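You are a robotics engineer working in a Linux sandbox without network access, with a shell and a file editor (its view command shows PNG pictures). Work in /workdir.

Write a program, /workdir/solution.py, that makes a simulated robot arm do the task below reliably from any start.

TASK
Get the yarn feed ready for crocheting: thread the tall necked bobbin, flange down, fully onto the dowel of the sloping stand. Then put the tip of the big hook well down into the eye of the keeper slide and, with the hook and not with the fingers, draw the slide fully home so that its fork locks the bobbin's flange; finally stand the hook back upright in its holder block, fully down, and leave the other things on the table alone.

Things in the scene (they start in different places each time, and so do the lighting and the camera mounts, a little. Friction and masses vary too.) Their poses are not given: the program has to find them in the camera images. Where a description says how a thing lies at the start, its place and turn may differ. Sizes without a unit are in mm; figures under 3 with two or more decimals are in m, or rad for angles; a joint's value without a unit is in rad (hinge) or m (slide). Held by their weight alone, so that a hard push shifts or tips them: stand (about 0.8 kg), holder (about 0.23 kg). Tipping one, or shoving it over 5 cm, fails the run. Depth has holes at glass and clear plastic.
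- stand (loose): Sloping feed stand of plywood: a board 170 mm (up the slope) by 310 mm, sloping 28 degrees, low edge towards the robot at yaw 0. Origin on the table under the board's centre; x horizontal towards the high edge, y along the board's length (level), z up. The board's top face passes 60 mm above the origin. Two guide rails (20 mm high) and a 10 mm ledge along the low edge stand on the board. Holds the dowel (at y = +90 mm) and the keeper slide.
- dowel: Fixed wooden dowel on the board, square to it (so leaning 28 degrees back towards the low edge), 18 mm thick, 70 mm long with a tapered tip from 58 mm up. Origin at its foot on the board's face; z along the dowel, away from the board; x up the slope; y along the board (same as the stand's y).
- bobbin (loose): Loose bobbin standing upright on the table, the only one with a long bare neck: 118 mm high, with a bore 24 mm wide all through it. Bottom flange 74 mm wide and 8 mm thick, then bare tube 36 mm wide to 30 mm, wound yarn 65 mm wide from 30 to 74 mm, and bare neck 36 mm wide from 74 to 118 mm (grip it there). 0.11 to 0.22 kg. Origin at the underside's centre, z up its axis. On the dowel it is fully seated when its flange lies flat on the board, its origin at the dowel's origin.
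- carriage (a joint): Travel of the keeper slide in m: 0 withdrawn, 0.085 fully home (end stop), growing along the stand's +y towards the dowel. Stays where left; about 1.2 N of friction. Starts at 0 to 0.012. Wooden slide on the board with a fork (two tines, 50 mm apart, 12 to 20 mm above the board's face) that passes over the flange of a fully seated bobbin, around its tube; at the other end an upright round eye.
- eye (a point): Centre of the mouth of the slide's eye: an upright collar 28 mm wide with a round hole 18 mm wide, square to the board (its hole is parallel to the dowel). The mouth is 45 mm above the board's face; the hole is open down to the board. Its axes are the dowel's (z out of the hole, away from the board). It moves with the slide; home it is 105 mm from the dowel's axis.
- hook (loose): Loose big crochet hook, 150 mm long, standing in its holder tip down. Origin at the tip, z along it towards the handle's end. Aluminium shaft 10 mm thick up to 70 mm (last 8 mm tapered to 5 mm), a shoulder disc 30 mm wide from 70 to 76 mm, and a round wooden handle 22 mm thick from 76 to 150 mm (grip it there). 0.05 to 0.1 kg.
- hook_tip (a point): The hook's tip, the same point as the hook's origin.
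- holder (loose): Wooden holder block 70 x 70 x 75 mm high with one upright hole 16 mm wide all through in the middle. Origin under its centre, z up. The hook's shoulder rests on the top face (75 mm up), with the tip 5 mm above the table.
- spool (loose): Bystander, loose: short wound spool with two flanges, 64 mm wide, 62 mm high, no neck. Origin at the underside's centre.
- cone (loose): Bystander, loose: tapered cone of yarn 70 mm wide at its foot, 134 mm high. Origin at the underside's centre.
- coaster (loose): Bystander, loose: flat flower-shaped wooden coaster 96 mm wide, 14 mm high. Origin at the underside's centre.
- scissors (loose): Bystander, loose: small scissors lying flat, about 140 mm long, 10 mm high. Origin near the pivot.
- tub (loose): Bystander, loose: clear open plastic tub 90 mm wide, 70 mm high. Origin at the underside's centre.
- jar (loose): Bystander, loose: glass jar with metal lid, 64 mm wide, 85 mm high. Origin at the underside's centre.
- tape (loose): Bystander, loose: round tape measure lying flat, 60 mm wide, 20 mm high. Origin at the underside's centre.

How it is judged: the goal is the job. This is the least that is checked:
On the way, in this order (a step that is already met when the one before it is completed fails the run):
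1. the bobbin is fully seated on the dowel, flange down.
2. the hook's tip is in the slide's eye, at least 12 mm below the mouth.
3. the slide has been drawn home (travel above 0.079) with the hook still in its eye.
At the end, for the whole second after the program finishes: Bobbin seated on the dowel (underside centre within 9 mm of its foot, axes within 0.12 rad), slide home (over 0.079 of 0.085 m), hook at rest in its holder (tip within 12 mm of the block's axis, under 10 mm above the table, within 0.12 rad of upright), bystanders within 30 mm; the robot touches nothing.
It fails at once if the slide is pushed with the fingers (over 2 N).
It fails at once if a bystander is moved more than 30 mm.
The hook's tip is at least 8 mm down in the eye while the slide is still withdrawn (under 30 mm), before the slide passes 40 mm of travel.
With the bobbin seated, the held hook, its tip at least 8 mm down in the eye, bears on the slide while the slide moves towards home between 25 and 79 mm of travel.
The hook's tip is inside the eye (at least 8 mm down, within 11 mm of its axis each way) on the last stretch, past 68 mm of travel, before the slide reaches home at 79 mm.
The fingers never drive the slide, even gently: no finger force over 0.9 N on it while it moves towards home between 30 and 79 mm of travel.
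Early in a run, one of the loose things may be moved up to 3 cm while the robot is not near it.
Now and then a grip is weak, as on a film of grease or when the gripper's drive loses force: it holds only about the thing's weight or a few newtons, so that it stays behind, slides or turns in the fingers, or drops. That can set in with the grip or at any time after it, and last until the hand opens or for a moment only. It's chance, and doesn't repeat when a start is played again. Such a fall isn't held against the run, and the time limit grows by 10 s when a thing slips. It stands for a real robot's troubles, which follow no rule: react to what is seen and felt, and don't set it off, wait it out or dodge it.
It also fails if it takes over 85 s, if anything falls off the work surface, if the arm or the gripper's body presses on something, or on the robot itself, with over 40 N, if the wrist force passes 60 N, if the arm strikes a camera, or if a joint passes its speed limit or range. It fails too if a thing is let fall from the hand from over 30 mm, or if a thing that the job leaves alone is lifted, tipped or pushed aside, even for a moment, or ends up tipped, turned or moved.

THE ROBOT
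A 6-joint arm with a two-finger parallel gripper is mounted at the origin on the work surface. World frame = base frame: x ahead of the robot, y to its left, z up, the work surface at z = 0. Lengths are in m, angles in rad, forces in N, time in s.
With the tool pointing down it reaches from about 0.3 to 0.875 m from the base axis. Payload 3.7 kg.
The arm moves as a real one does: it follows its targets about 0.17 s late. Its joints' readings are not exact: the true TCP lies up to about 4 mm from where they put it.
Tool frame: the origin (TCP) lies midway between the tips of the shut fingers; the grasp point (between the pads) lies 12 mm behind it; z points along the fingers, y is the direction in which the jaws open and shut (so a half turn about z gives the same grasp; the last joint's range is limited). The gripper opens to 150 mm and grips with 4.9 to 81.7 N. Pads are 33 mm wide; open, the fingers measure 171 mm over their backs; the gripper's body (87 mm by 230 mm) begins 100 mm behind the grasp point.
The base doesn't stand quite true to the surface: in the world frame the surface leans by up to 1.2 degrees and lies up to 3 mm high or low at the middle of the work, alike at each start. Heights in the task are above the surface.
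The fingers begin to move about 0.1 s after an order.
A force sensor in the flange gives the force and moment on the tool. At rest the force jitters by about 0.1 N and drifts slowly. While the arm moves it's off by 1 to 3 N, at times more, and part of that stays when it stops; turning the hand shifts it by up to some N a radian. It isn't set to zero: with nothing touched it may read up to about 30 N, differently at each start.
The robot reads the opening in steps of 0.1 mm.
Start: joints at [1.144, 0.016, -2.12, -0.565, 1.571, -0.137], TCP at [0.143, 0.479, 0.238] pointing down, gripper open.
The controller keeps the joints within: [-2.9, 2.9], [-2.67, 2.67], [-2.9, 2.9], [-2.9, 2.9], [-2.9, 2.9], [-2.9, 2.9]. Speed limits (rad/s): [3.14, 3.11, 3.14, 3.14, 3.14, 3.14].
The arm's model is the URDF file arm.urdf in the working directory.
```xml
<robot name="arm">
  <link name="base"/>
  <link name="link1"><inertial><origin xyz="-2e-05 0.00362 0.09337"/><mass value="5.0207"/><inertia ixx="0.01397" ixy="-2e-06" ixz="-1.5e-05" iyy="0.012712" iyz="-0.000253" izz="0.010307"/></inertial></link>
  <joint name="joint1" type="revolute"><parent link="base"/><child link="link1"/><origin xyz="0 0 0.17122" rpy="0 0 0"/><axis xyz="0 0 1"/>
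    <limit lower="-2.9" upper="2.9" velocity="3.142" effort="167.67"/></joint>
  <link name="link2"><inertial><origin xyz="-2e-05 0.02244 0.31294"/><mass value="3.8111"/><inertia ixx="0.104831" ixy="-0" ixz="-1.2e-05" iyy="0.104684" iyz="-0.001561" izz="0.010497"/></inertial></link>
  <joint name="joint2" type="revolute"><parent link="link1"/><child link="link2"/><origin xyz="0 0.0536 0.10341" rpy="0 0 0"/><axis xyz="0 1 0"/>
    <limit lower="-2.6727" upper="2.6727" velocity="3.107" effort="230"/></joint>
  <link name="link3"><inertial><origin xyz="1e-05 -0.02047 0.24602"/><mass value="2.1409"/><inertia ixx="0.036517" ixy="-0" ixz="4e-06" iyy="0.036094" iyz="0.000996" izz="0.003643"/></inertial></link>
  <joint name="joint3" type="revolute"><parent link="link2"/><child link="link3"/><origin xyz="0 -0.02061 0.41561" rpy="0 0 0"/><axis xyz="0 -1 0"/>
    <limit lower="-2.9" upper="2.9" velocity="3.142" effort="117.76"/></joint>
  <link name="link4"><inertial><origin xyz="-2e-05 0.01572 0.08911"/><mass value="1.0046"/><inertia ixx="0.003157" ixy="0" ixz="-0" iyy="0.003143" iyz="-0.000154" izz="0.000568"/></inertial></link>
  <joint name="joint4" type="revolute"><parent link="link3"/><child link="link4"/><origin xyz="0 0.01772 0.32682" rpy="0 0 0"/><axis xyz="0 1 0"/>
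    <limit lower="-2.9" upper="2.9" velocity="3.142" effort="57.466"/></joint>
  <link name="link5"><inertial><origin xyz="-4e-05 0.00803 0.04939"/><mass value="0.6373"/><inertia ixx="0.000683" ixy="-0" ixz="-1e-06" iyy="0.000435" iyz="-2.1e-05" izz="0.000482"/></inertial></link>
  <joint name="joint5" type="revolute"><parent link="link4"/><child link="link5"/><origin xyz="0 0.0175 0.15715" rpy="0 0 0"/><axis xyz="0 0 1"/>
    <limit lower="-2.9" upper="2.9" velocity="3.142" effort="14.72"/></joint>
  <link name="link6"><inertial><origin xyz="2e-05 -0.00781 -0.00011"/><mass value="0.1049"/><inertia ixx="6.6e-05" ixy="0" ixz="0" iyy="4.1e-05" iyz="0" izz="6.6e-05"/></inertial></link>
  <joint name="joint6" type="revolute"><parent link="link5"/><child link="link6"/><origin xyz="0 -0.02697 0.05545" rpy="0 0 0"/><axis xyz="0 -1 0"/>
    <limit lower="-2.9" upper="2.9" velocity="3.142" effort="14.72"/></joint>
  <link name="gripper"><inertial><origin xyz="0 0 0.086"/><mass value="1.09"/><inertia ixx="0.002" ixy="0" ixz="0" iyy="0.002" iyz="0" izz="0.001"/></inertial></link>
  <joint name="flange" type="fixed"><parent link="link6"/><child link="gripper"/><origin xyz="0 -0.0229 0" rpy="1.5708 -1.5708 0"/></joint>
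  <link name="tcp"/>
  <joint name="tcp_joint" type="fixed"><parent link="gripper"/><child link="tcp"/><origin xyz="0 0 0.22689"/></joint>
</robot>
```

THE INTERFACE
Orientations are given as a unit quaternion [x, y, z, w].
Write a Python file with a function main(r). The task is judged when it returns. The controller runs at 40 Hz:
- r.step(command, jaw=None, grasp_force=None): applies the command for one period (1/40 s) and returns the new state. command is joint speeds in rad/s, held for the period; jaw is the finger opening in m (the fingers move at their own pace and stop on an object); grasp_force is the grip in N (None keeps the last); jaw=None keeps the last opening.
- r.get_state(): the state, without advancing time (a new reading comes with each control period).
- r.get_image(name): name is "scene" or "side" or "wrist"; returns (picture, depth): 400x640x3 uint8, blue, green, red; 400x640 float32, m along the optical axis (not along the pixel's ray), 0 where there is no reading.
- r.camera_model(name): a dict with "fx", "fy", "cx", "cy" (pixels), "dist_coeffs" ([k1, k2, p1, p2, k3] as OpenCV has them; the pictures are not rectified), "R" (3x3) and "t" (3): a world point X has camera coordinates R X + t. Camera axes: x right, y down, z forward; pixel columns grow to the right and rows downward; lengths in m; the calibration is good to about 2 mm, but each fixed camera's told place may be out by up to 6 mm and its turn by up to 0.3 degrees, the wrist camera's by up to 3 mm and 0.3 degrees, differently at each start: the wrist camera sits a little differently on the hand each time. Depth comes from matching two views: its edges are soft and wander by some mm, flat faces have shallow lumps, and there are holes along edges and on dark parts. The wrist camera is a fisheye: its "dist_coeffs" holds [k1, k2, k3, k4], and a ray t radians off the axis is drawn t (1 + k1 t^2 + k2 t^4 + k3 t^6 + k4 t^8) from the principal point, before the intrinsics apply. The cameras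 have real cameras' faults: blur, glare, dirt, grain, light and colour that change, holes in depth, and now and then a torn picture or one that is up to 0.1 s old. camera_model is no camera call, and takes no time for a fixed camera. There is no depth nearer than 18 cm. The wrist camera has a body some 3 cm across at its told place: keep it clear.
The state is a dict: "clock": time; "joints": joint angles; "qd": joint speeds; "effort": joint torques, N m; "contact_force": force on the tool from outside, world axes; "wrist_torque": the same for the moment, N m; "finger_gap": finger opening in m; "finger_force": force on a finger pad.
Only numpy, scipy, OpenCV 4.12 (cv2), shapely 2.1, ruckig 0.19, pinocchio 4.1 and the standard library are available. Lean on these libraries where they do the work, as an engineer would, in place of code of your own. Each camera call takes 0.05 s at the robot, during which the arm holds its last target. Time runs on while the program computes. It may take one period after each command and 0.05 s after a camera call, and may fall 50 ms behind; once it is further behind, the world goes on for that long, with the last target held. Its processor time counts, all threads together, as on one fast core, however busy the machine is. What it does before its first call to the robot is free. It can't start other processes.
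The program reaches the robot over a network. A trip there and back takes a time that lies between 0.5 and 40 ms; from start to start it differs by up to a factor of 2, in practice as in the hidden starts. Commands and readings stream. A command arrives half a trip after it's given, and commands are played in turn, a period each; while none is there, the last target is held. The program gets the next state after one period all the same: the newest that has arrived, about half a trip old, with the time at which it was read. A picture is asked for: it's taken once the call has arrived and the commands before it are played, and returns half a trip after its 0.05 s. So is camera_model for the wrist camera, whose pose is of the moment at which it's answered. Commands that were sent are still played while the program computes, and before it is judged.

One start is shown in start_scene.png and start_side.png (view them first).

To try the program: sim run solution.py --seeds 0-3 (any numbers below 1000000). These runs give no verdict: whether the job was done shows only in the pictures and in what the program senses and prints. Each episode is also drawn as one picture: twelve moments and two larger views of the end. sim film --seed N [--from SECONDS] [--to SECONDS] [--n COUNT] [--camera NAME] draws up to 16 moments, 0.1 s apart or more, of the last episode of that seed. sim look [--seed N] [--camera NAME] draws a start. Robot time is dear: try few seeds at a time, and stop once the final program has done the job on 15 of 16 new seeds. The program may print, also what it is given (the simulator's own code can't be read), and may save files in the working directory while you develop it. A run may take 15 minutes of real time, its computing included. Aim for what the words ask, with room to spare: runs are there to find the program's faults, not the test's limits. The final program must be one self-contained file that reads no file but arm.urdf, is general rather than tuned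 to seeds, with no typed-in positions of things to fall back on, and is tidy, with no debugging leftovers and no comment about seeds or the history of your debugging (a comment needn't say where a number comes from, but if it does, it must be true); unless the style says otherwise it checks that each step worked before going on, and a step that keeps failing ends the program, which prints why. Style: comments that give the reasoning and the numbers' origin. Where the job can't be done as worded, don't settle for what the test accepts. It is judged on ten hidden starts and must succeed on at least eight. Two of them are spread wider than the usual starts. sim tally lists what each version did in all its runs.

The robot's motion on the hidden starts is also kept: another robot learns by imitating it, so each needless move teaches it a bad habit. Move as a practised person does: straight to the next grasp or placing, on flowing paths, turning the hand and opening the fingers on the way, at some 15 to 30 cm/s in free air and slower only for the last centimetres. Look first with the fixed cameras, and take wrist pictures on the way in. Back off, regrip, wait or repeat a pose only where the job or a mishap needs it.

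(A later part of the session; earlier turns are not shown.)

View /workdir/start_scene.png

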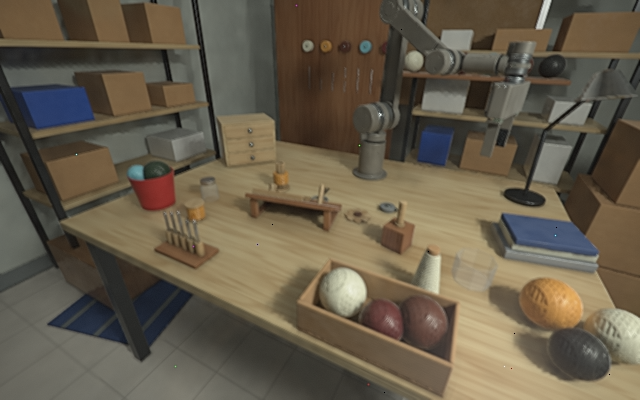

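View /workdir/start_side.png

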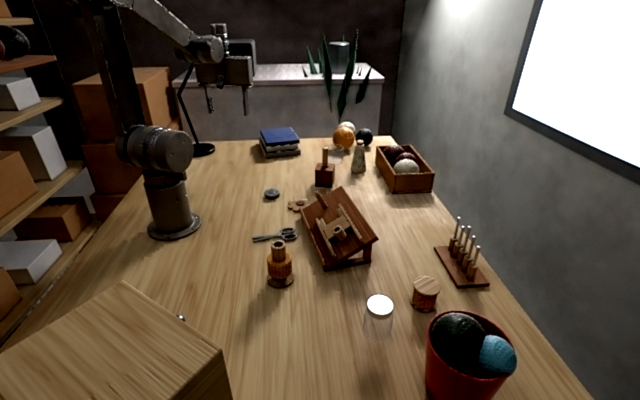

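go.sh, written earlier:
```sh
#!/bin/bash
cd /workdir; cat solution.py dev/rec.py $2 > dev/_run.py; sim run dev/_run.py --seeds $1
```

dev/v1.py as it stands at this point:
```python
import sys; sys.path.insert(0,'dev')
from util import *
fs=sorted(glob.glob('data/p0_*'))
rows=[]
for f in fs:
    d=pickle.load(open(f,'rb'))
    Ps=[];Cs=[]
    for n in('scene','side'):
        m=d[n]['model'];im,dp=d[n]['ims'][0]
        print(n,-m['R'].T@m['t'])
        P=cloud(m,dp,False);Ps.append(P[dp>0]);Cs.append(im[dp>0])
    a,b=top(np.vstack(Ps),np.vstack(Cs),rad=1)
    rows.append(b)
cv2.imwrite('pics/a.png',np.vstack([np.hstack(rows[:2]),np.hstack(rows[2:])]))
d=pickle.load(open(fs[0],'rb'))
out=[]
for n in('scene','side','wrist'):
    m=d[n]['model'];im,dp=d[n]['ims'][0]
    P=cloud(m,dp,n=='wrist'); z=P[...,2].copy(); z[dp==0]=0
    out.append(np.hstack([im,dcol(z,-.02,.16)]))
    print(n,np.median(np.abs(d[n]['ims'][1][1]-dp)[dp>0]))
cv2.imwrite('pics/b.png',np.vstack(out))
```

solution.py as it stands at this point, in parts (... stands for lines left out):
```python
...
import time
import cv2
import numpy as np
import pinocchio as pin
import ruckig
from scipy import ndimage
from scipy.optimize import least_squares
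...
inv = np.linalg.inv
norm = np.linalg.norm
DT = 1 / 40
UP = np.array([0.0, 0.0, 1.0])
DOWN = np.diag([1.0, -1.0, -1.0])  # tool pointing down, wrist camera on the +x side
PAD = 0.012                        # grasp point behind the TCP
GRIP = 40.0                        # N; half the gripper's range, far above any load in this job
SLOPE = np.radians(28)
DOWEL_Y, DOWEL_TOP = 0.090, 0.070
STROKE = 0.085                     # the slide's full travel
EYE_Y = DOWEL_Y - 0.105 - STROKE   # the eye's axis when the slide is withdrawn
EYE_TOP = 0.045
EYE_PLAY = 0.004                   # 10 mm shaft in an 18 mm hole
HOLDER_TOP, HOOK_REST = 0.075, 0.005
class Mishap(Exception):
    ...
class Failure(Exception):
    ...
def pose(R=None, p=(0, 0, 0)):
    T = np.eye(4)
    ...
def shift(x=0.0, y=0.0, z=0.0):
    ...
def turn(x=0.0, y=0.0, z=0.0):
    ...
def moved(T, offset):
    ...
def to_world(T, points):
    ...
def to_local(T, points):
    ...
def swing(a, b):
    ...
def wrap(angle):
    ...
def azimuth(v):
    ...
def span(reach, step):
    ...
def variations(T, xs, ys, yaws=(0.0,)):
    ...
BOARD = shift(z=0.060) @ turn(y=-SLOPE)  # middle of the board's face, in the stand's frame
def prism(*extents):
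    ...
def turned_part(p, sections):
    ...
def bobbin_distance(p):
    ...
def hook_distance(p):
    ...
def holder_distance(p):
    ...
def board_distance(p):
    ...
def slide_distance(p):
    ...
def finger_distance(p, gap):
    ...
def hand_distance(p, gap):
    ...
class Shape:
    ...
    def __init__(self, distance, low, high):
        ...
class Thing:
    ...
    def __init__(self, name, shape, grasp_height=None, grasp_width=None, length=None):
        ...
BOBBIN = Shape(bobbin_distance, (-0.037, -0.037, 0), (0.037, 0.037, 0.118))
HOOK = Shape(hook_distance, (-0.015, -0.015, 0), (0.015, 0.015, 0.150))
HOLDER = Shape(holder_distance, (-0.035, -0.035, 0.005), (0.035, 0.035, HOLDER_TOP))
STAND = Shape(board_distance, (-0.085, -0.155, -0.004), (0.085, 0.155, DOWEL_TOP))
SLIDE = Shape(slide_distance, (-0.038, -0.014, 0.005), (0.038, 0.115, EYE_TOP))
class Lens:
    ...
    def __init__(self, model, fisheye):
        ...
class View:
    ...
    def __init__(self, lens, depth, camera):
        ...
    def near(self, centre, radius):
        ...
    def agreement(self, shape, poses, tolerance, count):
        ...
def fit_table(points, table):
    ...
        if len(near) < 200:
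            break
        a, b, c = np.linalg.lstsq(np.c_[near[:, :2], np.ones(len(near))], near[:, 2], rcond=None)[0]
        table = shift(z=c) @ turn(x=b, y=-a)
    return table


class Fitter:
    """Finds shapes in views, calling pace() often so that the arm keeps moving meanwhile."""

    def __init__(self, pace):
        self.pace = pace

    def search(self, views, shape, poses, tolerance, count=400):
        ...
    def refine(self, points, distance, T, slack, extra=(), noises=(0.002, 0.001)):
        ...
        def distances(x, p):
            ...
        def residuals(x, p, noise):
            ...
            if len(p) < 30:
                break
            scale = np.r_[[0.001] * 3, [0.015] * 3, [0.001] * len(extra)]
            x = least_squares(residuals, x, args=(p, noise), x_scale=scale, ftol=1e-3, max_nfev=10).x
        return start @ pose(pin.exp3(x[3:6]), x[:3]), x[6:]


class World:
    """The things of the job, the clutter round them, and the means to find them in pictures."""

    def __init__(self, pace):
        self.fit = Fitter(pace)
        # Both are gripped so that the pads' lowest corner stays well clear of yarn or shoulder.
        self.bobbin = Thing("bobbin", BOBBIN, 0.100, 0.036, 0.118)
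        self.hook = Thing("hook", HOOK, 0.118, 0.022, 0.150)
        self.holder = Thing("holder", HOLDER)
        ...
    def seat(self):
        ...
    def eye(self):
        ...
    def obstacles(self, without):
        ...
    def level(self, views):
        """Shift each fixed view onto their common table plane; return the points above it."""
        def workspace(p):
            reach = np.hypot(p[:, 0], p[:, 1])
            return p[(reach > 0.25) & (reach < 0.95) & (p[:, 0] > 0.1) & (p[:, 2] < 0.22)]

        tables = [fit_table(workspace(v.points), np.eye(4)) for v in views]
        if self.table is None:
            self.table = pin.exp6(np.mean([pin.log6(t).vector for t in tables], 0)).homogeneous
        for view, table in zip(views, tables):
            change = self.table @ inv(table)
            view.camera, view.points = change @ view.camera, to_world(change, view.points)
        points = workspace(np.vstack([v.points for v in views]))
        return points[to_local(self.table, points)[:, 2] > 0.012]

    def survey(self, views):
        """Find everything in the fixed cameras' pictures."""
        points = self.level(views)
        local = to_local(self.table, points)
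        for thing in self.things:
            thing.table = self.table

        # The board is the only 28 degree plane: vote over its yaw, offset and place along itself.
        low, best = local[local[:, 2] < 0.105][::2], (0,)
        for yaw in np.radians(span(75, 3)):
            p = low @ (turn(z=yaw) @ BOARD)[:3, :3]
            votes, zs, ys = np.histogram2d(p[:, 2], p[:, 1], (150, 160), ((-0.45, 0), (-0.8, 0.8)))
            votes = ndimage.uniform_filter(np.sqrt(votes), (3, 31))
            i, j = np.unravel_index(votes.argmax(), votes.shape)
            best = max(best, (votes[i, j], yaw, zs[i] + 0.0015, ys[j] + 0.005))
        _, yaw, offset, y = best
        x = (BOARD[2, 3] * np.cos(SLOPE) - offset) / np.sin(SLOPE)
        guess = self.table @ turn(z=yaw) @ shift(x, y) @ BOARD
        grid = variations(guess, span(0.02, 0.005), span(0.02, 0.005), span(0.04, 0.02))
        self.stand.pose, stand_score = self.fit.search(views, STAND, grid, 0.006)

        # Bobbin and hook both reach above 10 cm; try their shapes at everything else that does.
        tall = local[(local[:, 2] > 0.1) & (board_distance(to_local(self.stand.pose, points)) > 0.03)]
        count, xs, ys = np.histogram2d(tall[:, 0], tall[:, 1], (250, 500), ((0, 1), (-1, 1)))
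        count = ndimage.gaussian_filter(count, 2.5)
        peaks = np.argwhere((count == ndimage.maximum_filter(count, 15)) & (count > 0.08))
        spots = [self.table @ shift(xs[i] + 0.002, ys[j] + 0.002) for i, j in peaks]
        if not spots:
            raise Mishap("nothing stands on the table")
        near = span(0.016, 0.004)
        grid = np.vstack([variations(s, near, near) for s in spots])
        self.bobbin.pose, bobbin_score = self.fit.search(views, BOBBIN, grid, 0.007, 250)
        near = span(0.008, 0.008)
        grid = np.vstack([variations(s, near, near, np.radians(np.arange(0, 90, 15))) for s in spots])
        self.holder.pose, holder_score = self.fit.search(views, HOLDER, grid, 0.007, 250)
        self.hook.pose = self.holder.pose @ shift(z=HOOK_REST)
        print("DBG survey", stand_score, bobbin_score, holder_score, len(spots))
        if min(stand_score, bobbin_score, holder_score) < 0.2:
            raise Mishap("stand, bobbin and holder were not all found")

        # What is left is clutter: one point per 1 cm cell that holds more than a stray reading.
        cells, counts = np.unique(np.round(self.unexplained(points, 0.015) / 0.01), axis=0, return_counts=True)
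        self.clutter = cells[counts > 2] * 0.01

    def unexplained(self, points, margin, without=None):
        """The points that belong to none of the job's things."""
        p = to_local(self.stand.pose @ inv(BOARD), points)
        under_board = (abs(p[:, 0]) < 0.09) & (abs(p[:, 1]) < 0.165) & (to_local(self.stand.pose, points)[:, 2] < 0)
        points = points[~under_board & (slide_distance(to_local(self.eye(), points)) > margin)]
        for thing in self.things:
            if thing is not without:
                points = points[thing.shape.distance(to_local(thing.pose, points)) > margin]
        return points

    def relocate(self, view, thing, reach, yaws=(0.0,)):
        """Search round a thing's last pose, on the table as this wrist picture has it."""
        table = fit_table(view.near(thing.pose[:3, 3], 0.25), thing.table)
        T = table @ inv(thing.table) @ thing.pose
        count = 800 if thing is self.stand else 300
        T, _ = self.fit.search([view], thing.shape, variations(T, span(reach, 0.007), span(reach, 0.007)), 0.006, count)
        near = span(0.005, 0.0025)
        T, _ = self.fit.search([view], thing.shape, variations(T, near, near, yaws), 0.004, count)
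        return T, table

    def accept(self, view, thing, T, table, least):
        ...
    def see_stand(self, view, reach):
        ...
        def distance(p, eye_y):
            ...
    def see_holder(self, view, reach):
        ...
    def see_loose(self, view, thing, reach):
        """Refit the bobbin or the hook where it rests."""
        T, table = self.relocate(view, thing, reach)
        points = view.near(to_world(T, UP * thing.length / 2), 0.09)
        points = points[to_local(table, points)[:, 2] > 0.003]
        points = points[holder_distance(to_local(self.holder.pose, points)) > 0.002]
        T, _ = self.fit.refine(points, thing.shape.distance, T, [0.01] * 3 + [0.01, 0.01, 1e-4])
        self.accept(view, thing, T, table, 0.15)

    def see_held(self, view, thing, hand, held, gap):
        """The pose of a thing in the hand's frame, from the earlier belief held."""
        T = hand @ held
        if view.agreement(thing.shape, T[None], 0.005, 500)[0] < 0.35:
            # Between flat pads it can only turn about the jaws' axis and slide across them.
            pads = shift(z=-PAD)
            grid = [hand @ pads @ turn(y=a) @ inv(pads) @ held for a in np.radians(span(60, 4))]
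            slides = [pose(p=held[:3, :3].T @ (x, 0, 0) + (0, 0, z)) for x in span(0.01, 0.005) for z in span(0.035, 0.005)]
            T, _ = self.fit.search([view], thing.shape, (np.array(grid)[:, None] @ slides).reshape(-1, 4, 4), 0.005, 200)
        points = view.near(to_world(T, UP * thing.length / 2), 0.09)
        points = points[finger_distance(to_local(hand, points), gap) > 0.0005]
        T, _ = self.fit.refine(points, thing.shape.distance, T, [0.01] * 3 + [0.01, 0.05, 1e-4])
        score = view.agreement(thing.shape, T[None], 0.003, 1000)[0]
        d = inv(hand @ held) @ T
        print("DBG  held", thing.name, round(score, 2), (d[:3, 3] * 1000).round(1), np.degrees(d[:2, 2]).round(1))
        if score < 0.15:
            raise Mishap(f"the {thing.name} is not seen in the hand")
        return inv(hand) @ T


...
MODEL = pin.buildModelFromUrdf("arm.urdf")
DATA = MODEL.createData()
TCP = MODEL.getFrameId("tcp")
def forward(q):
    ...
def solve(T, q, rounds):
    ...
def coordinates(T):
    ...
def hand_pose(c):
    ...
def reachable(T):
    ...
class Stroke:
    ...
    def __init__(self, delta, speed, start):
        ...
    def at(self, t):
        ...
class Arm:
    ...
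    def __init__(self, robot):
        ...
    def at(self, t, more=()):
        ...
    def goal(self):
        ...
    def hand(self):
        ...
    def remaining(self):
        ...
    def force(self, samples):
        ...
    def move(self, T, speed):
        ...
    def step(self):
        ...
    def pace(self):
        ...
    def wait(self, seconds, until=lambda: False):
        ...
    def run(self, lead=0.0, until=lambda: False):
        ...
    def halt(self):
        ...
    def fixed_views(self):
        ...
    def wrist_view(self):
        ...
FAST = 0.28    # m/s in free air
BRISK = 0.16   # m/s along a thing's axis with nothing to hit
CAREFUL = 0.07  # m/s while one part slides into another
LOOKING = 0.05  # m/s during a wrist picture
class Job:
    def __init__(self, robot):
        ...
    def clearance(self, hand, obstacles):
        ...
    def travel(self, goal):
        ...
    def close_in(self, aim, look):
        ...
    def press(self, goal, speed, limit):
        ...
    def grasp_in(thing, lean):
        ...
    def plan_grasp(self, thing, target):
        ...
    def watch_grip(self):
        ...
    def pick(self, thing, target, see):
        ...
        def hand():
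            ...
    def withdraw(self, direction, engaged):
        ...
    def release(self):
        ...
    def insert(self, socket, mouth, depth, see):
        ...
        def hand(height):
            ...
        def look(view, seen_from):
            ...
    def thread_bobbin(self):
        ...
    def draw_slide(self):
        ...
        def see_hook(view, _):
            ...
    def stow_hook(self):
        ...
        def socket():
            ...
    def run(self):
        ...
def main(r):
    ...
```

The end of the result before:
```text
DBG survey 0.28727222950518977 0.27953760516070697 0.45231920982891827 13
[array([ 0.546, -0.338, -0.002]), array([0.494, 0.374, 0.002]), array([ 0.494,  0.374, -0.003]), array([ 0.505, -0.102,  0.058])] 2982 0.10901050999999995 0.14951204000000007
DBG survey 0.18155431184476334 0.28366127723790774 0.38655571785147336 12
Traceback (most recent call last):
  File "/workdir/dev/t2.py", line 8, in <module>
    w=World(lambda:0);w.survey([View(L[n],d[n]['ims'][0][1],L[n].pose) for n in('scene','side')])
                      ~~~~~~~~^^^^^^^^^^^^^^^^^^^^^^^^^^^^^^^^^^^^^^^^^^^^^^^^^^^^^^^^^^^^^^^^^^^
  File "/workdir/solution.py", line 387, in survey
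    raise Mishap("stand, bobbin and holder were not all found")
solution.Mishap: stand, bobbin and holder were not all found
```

```bash
cd /workdir; cat > dev/t3.py <<'E'
import sys; sys.path.insert(0,'.')
import solution
from solution import *
import pickle,glob
np.set_printoptions(precision=3,suppress=True,linewidth=170,legacy='1.25')
orig=Fitter.search
def s(self,views,shape,poses,tol,count=400):
  for tol2 in (.007,.012):
    sc=np.array([v.agreement(shape,poses,tol2,count) for v in views])
    if shape is STAND: print('stand',tol2,sc.max(1),[poses[i][:2,3] for i in sc.argmax(1)],sc.mean(0).max())
    else:
        n=81 if shape is BOBBIN else 54
        m=sc.reshape(2,-1,n).max(2);j=sc.mean(0).reshape(-1,n).max(1);o=np.argsort(-j)[:3]
        print('B' if shape is BOBBIN else 'H',tol2,*[(poses[i*n+n//2][:2,3],m[:,i],j[i].round(2)) for i in o])
  return orig(self,views,shape,poses,tol,count)
Fitter.search=s
for f in sorted(glob.glob('data/p0_*')):
    d=pickle.load(open(f,'rb'))
    L={n:Lens(d[n]['model'],n=='wrist') for n in('scene','side')}
    w=World(lambda:0)
    try:w.survey([View(L[n],d[n]['ims'][0][1],L[n].pose) for n in('scene','side')])
    except Mishap: pass
E
OMP_NUM_THREADS=1 python3 dev/t3.py
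```

```text
stand 0.007 [0.326 0.532] [array([ 0.5  , -0.102]), array([ 0.51 , -0.087])] 0.3478971748143438
stand 0.012 [0.466 0.686] [array([ 0.5  , -0.102]), array([ 0.51 , -0.097])] 0.5291928188436742
B 0.007 (array([ 0.554, -0.334]), array([0.405, 0.353]), 0.28) (array([0.502, 0.366]), array([0.264, 0.27 ]), 0.26) (array([0.674, 0.63 ]), array([0.243, 0.247]), 0.23)
B 0.012 (array([ 0.554, -0.334]), array([0.536, 0.492]), 0.44) (array([0.502, 0.366]), array([0.408, 0.446]), 0.42) (array([0.674, 0.63 ]), array([0.427, 0.409]), 0.41)
H 0.007 (array([0.502, 0.366]), array([0.587, 0.413]), 0.45) (array([0.674, 0.63 ]), array([0.233, 0.29 ]), 0.24) (array([0.858, 0.218]), array([0.266, 0.094]), 0.17)
H 0.012 (array([0.502, 0.366]), array([0.659, 0.641]), 0.57) (array([0.674, 0.63 ]), array([0.463, 0.464]), 0.43) (array([0.858, 0.218]), array([0.446, 0.216]), 0.3)
DBG survey 0.28727222950518977 0.27953760516070697 0.45231920982891827 13
stand 0.007 [0.206 0.412] [array([0.627, 0.033]), array([0.632, 0.048])] 0.24516315631617128
stand 0.012 [0.369 0.619] [array([0.627, 0.033]), array([0.632, 0.048])] 0.4357001797046537
B 0.007 (array([0.482, 0.242]), array([0.403, 0.33 ]), 0.28) (array([0.674, 0.63 ]), array([0.226, 0.301]), 0.26) (array([ 0.522, -0.398]), array([0.253, 0.282]), 0.25)
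B 0.012 (array([0.674, 0.63 ]), array([0.444, 0.485]), 0.46) (array([0.482, 0.242]), array([0.54 , 0.437]), 0.45) (array([ 0.522, -0.398]), array([0.448, 0.456]), 0.41)
H 0.007 (array([ 0.522, -0.398]), array([0.445, 0.443]), 0.39) (array([0.674, 0.63 ]), array([0.199, 0.321]), 0.23) (array([0.85 , 0.382]), array([0.264, 0.131]), 0.18)
H 0.012 (array([ 0.522, -0.398]), array([0.677, 0.624]), 0.61) (array([0.674, 0.63 ]), array([0.413, 0.522]), 0.44) (array([0.862, 0.222]), array([0.467, 0.149]), 0.29)
DBG survey 0.18155431184476334 0.28366127723790774 0.38655571785147336 12
stand 0.007 [0.1   0.409] [array([0.471, 0.076]), array([0.471, 0.091])] 0.2123453126234167
stand 0.012 [0.214 0.632] [array([0.471, 0.076]), array([0.476, 0.086])] 0.37967370375546244
B 0.007 (array([ 0.506, -0.322]), array([0.325, 0.369]), 0.32) (array([0.486, 0.41 ]), array([0.208, 0.195]), 0.19) (array([0.674, 0.63 ]), array([0.266, 0.212]), 0.19)
B 0.012 (array([ 0.506, -0.322]), array([0.496, 0.493]), 0.49) (array([0.674, 0.63 ]), array([0.449, 0.341]), 0.35) (array([0.486, 0.41 ]), array([0.31 , 0.305]), 0.3)
H 0.007 (array([0.486, 0.41 ]), array([0.457, 0.362]), 0.39) (array([0.674, 0.63 ]), array([0.231, 0.262]), 0.21) (array([0.854, 0.382]), array([0.271, 0.174]), 0.18)
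H 0.012 (array([0.486, 0.41 ]), array([0.546, 0.492]), 0.48) (array([0.674, 0.63 ]), array([0.481, 0.403]), 0.41) (array([0.854, 0.382]), array([0.406, 0.254]), 0.28)
DBG survey 0.16659237181439118 0.32476682009890695 0.391510792149984 12
stand 0.007 [0.393 0.524] [array([ 0.57, -0.1 ]), array([ 0.575, -0.1  ])] 0.4131553519723281
stand 0.012 [0.513 0.684] [array([ 0.575, -0.1  ]), array([ 0.58 , -0.085])] 0.594630511296866
B 0.007 (array([0.454, 0.242]), array([0.475, 0.297]), 0.28) (array([ 0.562, -0.366]), array([0.298, 0.297]), 0.25) (array([0.67 , 0.626]), array([0.249, 0.175]), 0.17)
B 0.012 (array([0.454, 0.242]), array([0.561, 0.429]), 0.44) (array([ 0.562, -0.366]), array([0.449, 0.431]), 0.4) (array([ 0.746, -0.314]), array([0.386, 0.358]), 0.34)
H 0.007 (array([ 0.562, -0.366]), array([0.416, 0.617]), 0.35) (array([0.67 , 0.626]), array([0.253, 0.291]), 0.24) (array([0.85 , 0.382]), array([0.296, 0.138]), 0.17)
H 0.012 (array([ 0.562, -0.366]), array([0.58 , 0.738]), 0.56) (array([0.67 , 0.626]), array([0.478, 0.428]), 0.39) (array([0.854, 0.222]), array([0.429, 0.15 ]), 0.29)
DBG survey 0.3502852044438269 0.28268733648796956 0.3540169341315206 11
```

```bash
cd /workdir; python3 - <<'E'
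s=open('solution.py').read()
a=s.index("        self.stand.pose, stand_score =")
b=s.index("        # What is left is clutter")
s=s[:a]+'''        self.stand.pose, score = self.fit.search(views, STAND, grid, 0.012)
        print("DBG survey stand", round(score, 2))
        if score < 0.2:
            raise Mishap("the stand was not found")

        # Bobbin and hook both reach above 10 cm; try their shapes at everything else that does.
        clouds = [to_local(self.table, c[~self.on_stand(c, 0.015)]) for c in clouds]
        tall = np.vstack([c[c[:, 2] > 0.1] for c in clouds])
        count, xs, ys = np.histogram2d(tall[:, 0], tall[:, 1], (250, 500), ((0, 1), (-1, 1)))
        count = ndimage.gaussian_filter(count, 2.5)
        peaks = np.argwhere((count == ndimage.maximum_filter(count, 15)) & (count > 0.08))
        spots = [shift(xs[i] + 0.002, ys[j] + 0.002) for i, j in peaks]

        def holder_with_hook(p):
            return np.minimum(holder_distance(p), hook_distance(p - UP * HOOK_REST))

        for thing, distance, height, yaws in (
                (self.bobbin, bobbin_distance, self.bobbin.length, [0.0]),
                (self.holder, holder_with_hook, self.hook.length + HOOK_REST, np.radians(np.arange(0, 90, 15)))):
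            matches = [match_standing(clouds, spot, distance, height, yaws) for spot in spots]
            print("DBG survey", thing.name, sorted([round(m[0], 2) for m in matches])[-3:])
            score, T = max(matches, key=lambda m: m[0], default=(0, None))
            if score < 0.3:
                raise Mishap(f"the {thing.name} was not found")
            thing.pose = self.table @ T
        self.hook.pose = self.holder.pose @ shift(z=HOOK_REST)

'''+s[b:]
s=s.replace('''        points = workspace(np.vstack([v.points for v in views]))
        return points[to_local(self.table, points)[:, 2] > 0.012]
''','''        clouds = [workspace(v.points) for v in views]
        return [c[to_local(self.table, c)[:, 2] > 0.012] for c in clouds]
''').replace('''        points = self.level(views)
''','''        clouds = self.level(views)
        points = np.vstack(clouds)
''').replace("return the points above it","return each one's points above it")
a=s.index("    def unexplained(");b=s.index("    def relocate(")
s=s[:a]+'''    def on_stand(self, points, margin):
        """Which points belong to the stand, its legs or its slide."""
        p, level = to_local(self.stand.pose, points), to_local(self.stand.pose @ inv(BOARD), points)
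        under = (abs(level[:, 0]) < 0.075 + margin) & (abs(level[:, 1]) < 0.155 + margin) & (p[:, 2] < 0)
        return under | (np.minimum(board_distance(p), slide_distance(to_local(self.eye(), points))) < margin)

    def unexplained(self, points, margin, without=None):
        """The points that belong to none of the job's things."""
        points = points[~self.on_stand(points, margin)]
        for thing in (self.bobbin, self.hook, self.holder):
            if thing is not without:
                points = points[thing.shape.distance(to_local(thing.pose, points)) > margin]
        return points

'''+s[b:]
s=s.replace('''class Fitter:''','''def match_standing(clouds, spot, distance, height, yaws):
    """Score (0 to 1) and pose of an upright shape near a spot, in the table's frame.

    The score is the share of the points there that lie on the shape, less if its top is at the
    wrong height. The fixed cameras disagree by up to 15 mm, so each cloud is fitted on its own.
    """
    clouds = [c[norm(c[:, :2] - spot[:2, 3], axis=1) < 0.055] for c in clouds]
    points = np.vstack(clouds)
    top = np.percentile(points[norm(points[:, :2] - spot[:2, 3], axis=1) < 0.03, 2], 99)
    if abs(top - height) > 0.025:
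        return 0.0, spot
    grid = variations(spot, span(0.016, 0.004), span(0.016, 0.004), yaws)
    fits = []
    for cloud in filter(len, clouds):
        p = (cloud[::1 + len(cloud) // 120] - grid[:, None, :3, 3]) @ grid[:, :3, :3]
        share = np.exp(-(distance(p.reshape(-1, 3)) / 0.006) ** 2).reshape(len(grid), -1).mean(1)
        fits.append((len(cloud), share.max(), grid[share.argmax()]))
    sizes, shares, poses = zip(*fits)
    T = pose(poses[np.argmax(sizes)][:3, :3], np.average(poses, 0, np.sqrt(sizes))[:3, 3])
    return np.average(shares, weights=sizes) * np.exp(-((top - height) / 0.02) ** 2), T


class Fitter:''')
open('solution.py','w').write(s)
E
OMP_NUM_THREADS=1 python3 dev/t2.py
```

```text
DBG survey stand 0.53
DBG survey bobbin [0.5, 0.55, 0.8]
DBG survey holder [0.15, 0.19, 0.83]
[array([ 0.551, -0.34 , -0.002]), array([0.497, 0.369, 0.002]), array([ 0.497,  0.369, -0.003]), array([ 0.505, -0.102,  0.058])] 2983 0.08086002000000003 0.17664811999999996
DBG survey stand 0.44
DBG survey bobbin [0.46, 0.47, 0.79]
DBG survey holder [0.16, 0.21, 0.83]
[array([ 0.477,  0.249, -0.007]), array([ 0.523, -0.397,  0.004]), array([ 0.523, -0.397, -0.001]), array([0.627, 0.033, 0.053])] 2982 0.07647489000000007 0.1624576499999999
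DBG survey stand 0.38
DBG survey bobbin [0.5, 0.59, 0.78]
DBG survey holder [0.2, 0.2, 0.82]
[array([ 0.504, -0.313, -0.004]), array([ 0.479,  0.414, -0.002]), array([ 0.479,  0.414, -0.007]), array([0.471, 0.076, 0.055])] 3023 0.06885389000000008 0.15795926999999987
DBG survey stand 0.59
DBG survey bobbin [0.45, 0.53, 0.82]
DBG survey holder [0.18, 0.21, 0.86]
[array([0.446, 0.245, 0.002]), array([ 0.563, -0.365,  0.006]), array([ 0.563, -0.365,  0.001]), array([ 0.575, -0.1  ,  0.06 ])] 3102 0.06847892999999994 0.16017704
DBG survey stand 0.38
DBG survey bobbin [0.49, 0.57, 0.8]
DBG survey holder [0.2, 0.2, 0.8]
hol
DBG  see holder 0.59 [-19.  -16.5   4.7]
      [476.013 413.945  -2.434]
DBG  see hook 0.64 [-1.8 -0.6  0. ]
      [474.32  413.402   2.581]
      time 0.026
hol
DBG  see holder 0.62 [-20.9  18.4   5. ]
      [475.879 413.717  -2.151]
DBG  see hook 0.63 [-1.3 -0.1  0.1]
      [474.658 413.692   2.968]
      time 0.024
hol2
DBG  see holder 0.63 [12.9 17.8  4.8]
      [476.436 416.706  -2.362]
DBG  see hook 0.69 [-2.  -2.9  0.4]
      [474.486 413.837   3.067]
      time 0.028
hol2
DBG  see holder 0.65 [-13.8  -5.2   4.9]
      [476.066 414.82   -2.24 ]
DBG  see hook 0.66 [-1.6 -2.   0.2]
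      [474.515 412.827   2.932]
      time 0.029
hol3
DBG  see holder 0.66 [ -5.5 -15.1   4.9]
      [476.415 414.491  -2.258]
DBG  see hook 0.61 [-0.9 -0.3 -0.1]
      [475.652 414.219   2.648]
      time 0.027
hookheld0
DBG  held hook 0.46 [-9.2  4.2 -4.1] [ 1.3 -0.9]
      [ 37.172  -4.18  104.668]
      time 0.03
hookheld
DBG  see holder 0.7 [-21.6  17.6   4.6]
      [475.909 413.955  -2.547]
DBG  held hook 0.51 [-9.5  3.9  3. ] [ 1.5 -0.7]
      [34.234 -3.867 98.189]
      time 0.034
hookheld
DBG  see holder 0.71 [-2.4 12.4  4.6]
      [476.228 414.285  -2.548]
DBG  held hook 0.53 [-9.5  3.7  3.4] [ 1.5 -0.6]
      [34.097 -3.681 97.826]
      time 0.035
hookeye21
DBG  see stand 0.53 [-14.9 -13.5   2.9]
DBG  travel 3.3
      [444.757 171.747  57.294] [488.901  -9.63   58.01 ]
DBG  held hook 0.43 [-9.3  4.3 -2.5] [ 1.3 -1. ]
      [ 36.497  -4.286 103.17 ]
      time 0.065
hookeye21
DBG  see stand 0.54 [-27.5   5.    2.9]
DBG  travel 4.2
      [445.048 171.518  57.262] [488.838  -9.098  57.95 ]
DBG  held hook 0.48 [-8.8  4.1 -3.5] [ 1.1 -0.8]
      [ 37.319  -4.052 103.957]
      time 0.068
hookeye18
DBG  see stand 0.53 [-18.3 -13.6   3. ]
DBG  travel 3.3
      [444.766 171.875  57.438] [488.72   -9.571  58.065]
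DBG  held hook 0.42 [-10.    4.9  -8.7] [ 1.5 -1.2]
      [ 38.194  -4.89  109.262]
      time 0.062
hookeye18
DBG  see stand 0.53 [-29.  -14.8   2.9]
DBG  travel 3.7
      [444.847 171.664  57.237] [488.802  -9.376  57.921]
DBG  held hook 0.48 [-8.8  3.9 -0.2] [ 1.1 -0.7]
      [ 36.094  -3.915 100.938]
      time 0.063
hookhol
DBG  see holder 0.71 [-5.6 10.4  4.6]
      [476.027 413.648  -2.58 ]
DBG  held hook 0.53 [-9.2  3.6  3.3] [ 1.2 -0.6]
      [34.414 -3.647 97.844]
      time 0.036
hookhol
DBG  see holder 0.73 [11.9 -9.8  4.6]
      [475.98  413.471  -2.611]
DBG  held hook 0.46 [-9.3  4.2 -8.9] [ 1.2 -0.9]
      [ 38.946  -4.229 109.102]
      time 0.04
mid12
DBG  see stand 0.53 [-22.2  20.5   3.9]
DBG  travel 3.5
      [445.949 171.292  58.112] [490.028  -9.949  59.166]
      time 0.036
mid12
DBG  see stand 0.54 [-24.   13.9   4. ]
DBG  travel 3.5
      [446.149 171.106  58.233] [490.069 -10.124  59.111]
      time 0.036
eye10
DBG  see stand 0.57 [-1.   7.4  4.2]
DBG  travel 2.9
      [445.255 172.152  58.549] [489.084  -9.788  59.204]
      time 0.035
eye10
DBG  see stand 0.56 [-23.4  17.7   4.2]
DBG  travel 3.2
      [445.308 171.745  58.489] [489.023  -9.903  59.252]
      time 0.033
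bob
DBG  see bobbin 0.45 [-10.3 -30.1   6.5]
      [ 487.901 -326.904    2.808]
      time 0.015
bob
DBG  see bobbin 0.47 [  2.7 -20.    6.5]
      [ 487.758 -327.082    2.889]
      time 0.017
bob2
DBG  see bobbin 0.47 [ -8.9 -11.    6.4]
      [ 488.278 -327.047    2.732]
      time 0.016
bob2
DBG  see bobbin 0.46 [-28.7 -14.4   6.6]
      [ 488.469 -327.205    2.923]
      time 0.014
bob3
DBG  see bobbin 0.47 [-20.4 -32.1   6.6]
      [ 488.301 -327.001    2.911]
      time 0.016
bobheld0
DBG  held bobbin 0.15 [-30.9   1.3   2.3] [9.4 1.3]
MISHAP the bobbin is not seen in the hand
      time 0.033
bobheld
DBG  held bobbin 0.26 [-27.6   2.7   9.7] [ 6.9 -1.3]
      [ 8.203 -2.741 82.057]
      time 0.034
bobdow22
DBG  see stand 0.45 [-25.9  18.5   3. ]
DBG  travel 5.0
      [447.077 169.52   57.028] [490.845 -10.248  58.416]
DBG  held bobbin 0.13 [-31.8   2.    1.9] [10.   0.8]
MISHAP the bobbin is not seen in the hand
      time 0.067
bobdow22
DBG  see stand 0.44 [9.1 6.6 3. ]
DBG  travel 3.3
      [447.096 170.502  57.142] [491.315 -10.866  58.316]
DBG  held bobbin 0.12 [-31.7   1.9   1. ] [9.9 0.6]
MISHAP the bobbin is not seen in the hand
      time 0.064
bobdow18
DBG  see stand 0.48 [ 9.7 18.9  3.2]
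DBG  travel 4.0
      [447.325 169.866  57.404] [491.043 -10.922  58.412]
DBG  held bobbin 0.08 [-32.7   1.7  -9.6] [10.  -0.2]
MISHAP the bobbin is not seen in the hand
      time 0.061
bobdow18
DBG  see stand 0.48 [-15.7   3.3   3.3]
DBG  travel 4.0
      [447.482 169.876  57.549] [490.982 -10.945  58.532]
DBG  held bobbin 0.12 [-31.8   1.7   1.7] [10.1  0.8]
MISHAP the bobbin is not seen in the hand
      time 0.064
```

```bash
cd /workdir; python3 - <<'E'
s=open('solution.py').read()
s=s.replace('''for x in span(0.01, 0.005) for z in span(0.035, 0.005)]''','''for x in span(0.02, 0.005) for z in span(0.032, 0.008)]''')
s=s.replace('''        T, _ = self.fit.refine(points, thing.shape.distance, T, [0.01] * 3 + [0.01, 0.05, 1e-4])
''','''        T = self.fit.round_part(view, points, thing.shape, T, [0.01, 0.05])
''').replace('''        T, _ = self.fit.refine(points, thing.shape.distance, T, [0.01] * 3 + [0.01, 0.01, 1e-4])
''','''        T = self.fit.round_part(view, points, thing.shape, T, [0.01, 0.01])
''')
s=s.replace('''

class World:''','''
    def round_part(self, view, points, shape, T, tilts):
        """Fit a body of revolution. Only its small steps tell how far along its axis it lies, and
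        least squares misses them from more than a few mm away, so that is searched in between."""
        slack = [0.01] * 3 + tilts + [1e-4]
        T, _ = self.refine(points, shape.distance, T, slack, noises=(0.002,))
        T, _ = self.search([view], shape, np.array([T @ shift(z=z) for z in span(0.024, 0.002)]), 0.003, 2000)
        return self.refine(points, shape.distance, T, slack, noises=(0.001,))[0]


class World:''')
open('solution.py','w').write(s)
E
OMP_NUM_THREADS=1 python3 dev/t2.py | grep -A1 -E 'held |see hook|see bob'|grep -v '^--'; dev/go.sh 1
```

```text
DBG  see hook 0.64 [-1.9 -0.7  0. ]
      [474.18  413.285   2.593]
DBG  see hook 0.63 [-1.4 -0.2  0.1]
      [474.557 413.595   2.976]
DBG  see hook 0.69 [-2.2 -2.9  0.4]
      [474.363 413.803   3.074]
DBG  see hook 0.66 [-1.8 -2.2  0.2]
      [474.375 412.653   2.937]
DBG  see hook 0.61 [-0.9 -0.3 -0.1]
      [475.61  414.202   2.649]
DBG  held hook 0.48 [-9.1  4.   3. ] [ 1.3 -1. ]
      [34.65  -4.008 97.984]
DBG  held hook 0.51 [-9.5  4.   3. ] [ 1.5 -0.8]
      [34.224 -4.024 98.162]
DBG  held hook 0.53 [-9.5  3.8  3.5] [ 1.5 -0.6]
      [34.079 -3.757 97.777]
DBG  held hook 0.53 [-9.6  4.3  3.2] [ 1.5 -1. ]
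      [34.141 -4.275 98.014]
DBG  held hook 0.53 [-8.9  4.1  3. ] [ 1.2 -0.9]
      [34.788 -4.098 97.961]
DBG  held hook 0.51 [-9.9  5.1  3.6] [ 1.6 -1.5]
      [33.662 -5.114 97.817]
DBG  held hook 0.53 [-9.2  4.2  3.3] [ 1.3 -0.9]
      [34.459 -4.24  97.799]
DBG  held hook 0.53 [-9.2  3.7  3.3] [ 1.2 -0.7]
      [34.412 -3.749 97.845]
DBG  held hook 0.53 [-9.2  4.   3.1] [ 1.2 -0.9]
      [34.566 -4.024 97.993]
DBG  see bobbin 0.45 [-10.4 -30.1   6.5]
      [ 487.858 -326.923    2.82 ]
DBG  see bobbin 0.48 [  2.6 -20.    6.6]
      [ 487.721 -327.106    2.9  ]
DBG  see bobbin 0.47 [ -8.9 -11.1   6.4]
      [ 488.306 -327.16     2.71 ]
DBG  see bobbin 0.46 [-28.8 -14.4   6.5]
      [ 488.438 -327.161    2.805]
DBG  see bobbin 0.47 [-20.5 -32.1   6.6]
      [ 488.198 -326.991    2.948]
DBG  held bobbin 0.41 [-22.7   2.1   7.3] [1.6 0.4]
      [13.655 -2.098 82.428]
DBG  held bobbin 0.4 [-23.6   2.7   7.7] [ 2.2 -0.1]
      [12.697 -2.688 82.451]
DBG  held bobbin 0.38 [-25.    2.8   7.8] [ 3.  -0.1]
      [11.395 -2.78  82.837]
DBG  held bobbin 0.38 [-24.6   2.7   7.6] [ 2.7 -0.1]
      [11.758 -2.654 82.896]
DBG  held bobbin 0.39 [-24.9   2.5   7.8] [3. 0.]
      [11.445 -2.547 82.848]
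DBG  held bobbin 0.39 [-24.9   2.5   7.8] [ 3.  -0.1]
      [11.489 -2.545 82.84 ]
seed 1: ran (28.03 s, 0.29 s of it while the program computed)
  peaks (forces smoothed over 0.04 s; joint_speed as a share of its limit): {'wrist_N': 13.54, 'joint_speed': 0.42}
  printed:
    file data/run_2145402.pkl
    DBG survey stand 0.38
    DBG survey bobbin [0.49, 0.58, 0.78]
    DBG survey holder [0.16, 0.2, 0.8]
    DBG pick bobbin [-10.  20.] [ 0.503 -0.312 -0.004]
    DBG travel 0.0135 0.238 0.161 0.161
    DBG  see bobbin 0.44 [-13.6 -13.2   6.1]
    DBG correction 17.6 0.42 t 4.3
    DBG grip 0.0368 40.15512468113144 t 5.6
    DBG travel 0.0083 0.131 0.181 0.234
    DBG  held bobbin 0.46 [-1.   2.7 -0.3] [ 0.4 -0.2]
    DBG  see stand 0.4 [-7.1  1.6  3. ]
    DBG  travel 4.2
    DBG correction 5.7 0.37 t 8.775
    DBG press left 1.9 [-2.8 -1.5 11.3] t 10.45
    DBG  see bobbin 0.46 [-1.9 -0.5 -1.6]
    DBG seated [[7.5, 2.7, 1000.0], [-2.1, -0.2, 1.0]]
    DBG pick hook [27. 20.] [ 0.484  0.414 -0.002]
    DBG travel 0.001 0.19 0.215 0.195
    DBG  see holder 0.65 [-8.3 -0.6  4.5]
    DBG  see hook 0.56 [-0.5 -1.   0.4]
    DBG correction 8.1 0.4 t 13.25
    DBG grip 0.021500000000000002 39.18735444545746 t 14.5
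    DBG travel 0.001 0.215 0.265 0.232
    DBG  held hook 0.57 [-0.3  2.7 -0.7] [ 0.1 -0.2]
    DBG  see stand 0.43 [-2.4  2.4 -0.3]
    DBG  travel 4.0
    DBG correction 1.0 0.37 t 18.025
    DBG press left 0.6 [-0.3 -0.6 -0.5] t 19.125
    DBG press left 1.3 [ 1.8 -3.1  0.1] t 20.55
    DBG  see stand 0.47 [ 1.5 -2.1  0.7]
    DBG  travel 86.7
    DBG  held hook 0.57 [ 0.4 -0.   0.1] [-0.2  0.1]
    DBG travel 0.001 0.223 0.273 0.225
    DBG  held hook 0.58 [-0.3  0.3 -0.3] [ 0.3 -0.3]
    DBG  see holder 0.64 [-0.2  0.4 -0.2]
    DBG correction 0.7 0.4 t 23.6333
    DBG press left 1.0 [-0.2  0.1  2.1] t 25.3833
    DBG  see holder 0.58 [-0.1 -0.1  0.1]
    DBG  see hook 0.63 [-0.5  0.2 -0.2]
    DBG stowed [[-0.0, 3.3, 1000.0], [0.0, 0.5, 5.2]]
    Done: bobbin seated, slide home, hook back in its holder.
seed 1 drawn, picture: /workdir/pics/film_7_1.png
1 run
```

View /workdir/pics/film_7_1.png

```bash
cd /workdir; cat > dev/plot.py <<'E'
import sys; sys.path.insert(0,'.')
from solution import *
import pickle
d=pickle.load(open(sys.argv[1],'rb'));log=d['log']
t=np.array([l[2]['clock'] for l in log]);P=np.array([forward(l[2]['joints'])[:3,3] for l in log]);F=np.array([l[2]['contact_force'] for l in log]);F-=F[:5].mean(0)
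v=norm(P[2:]-P[:-2],axis=1)/np.maximum(t[2:]-t[:-2],.01);v=np.r_[0,v,0]
t0,t1=(float(sys.argv[2]),float(sys.argv[3])) if len(sys.argv)>2 else (0,t[-1])
W=1600;H=220;im=np.full((H*5,W,3),255,np.uint8);X=lambda t:((t-t0)/(t1-t0)*W)
def pl(k,y,a,b,c,name=''):
    cv2.polylines(im,[np.c_[X(t),k*H+H-1-np.clip((y-a)/(b-a),0,1)*(H-2)].astype(np.int32)],False,c,1,cv2.LINE_AA)
    if name: cv2.putText(im,f'{name} {a}..{b}',(5,k*H+15),0,.5,(0,0,0));cv2.line(im,(0,k*H),(W,k*H),(0,0,0))
for s in range(int(t0),int(t1)+1): cv2.line(im,(int(X(s)),0),(int(X(s)),5*H),(225,225,225));cv2.putText(im,str(s),(int(X(s)),5*H-4),0,.4,(0,0,0))
for p in d['pics']: cv2.line(im,(int(X(p[2]['clock'])),0),(int(X(p[2]['clock'])),H),(0,200,0))
pl(0,v,0,.5,(0,0,0),'speed');pl(1,P[:,2],0,.35,(255,0,0),'z')
for i,c in enumerate([(0,0,255),(0,160,0),(255,0,0)]): pl(2,F[:,i],-10,15,c,'F');pl(4,np.array([l[2]['wrist_torque'][i] for l in log]),-1,1,c,'M')
pl(3,np.array([l[2]['finger_gap'] for l in log]),0,.1,(0,0,0),'gap');pl(3,np.array([l[2]['finger_force'] for l in log]),0,50,(0,0,255))
cv2.imwrite('pics/a.png',im)
E
python3 dev/plot.py data/run_2145402.pkl
```

View /workdir/pics/a.png

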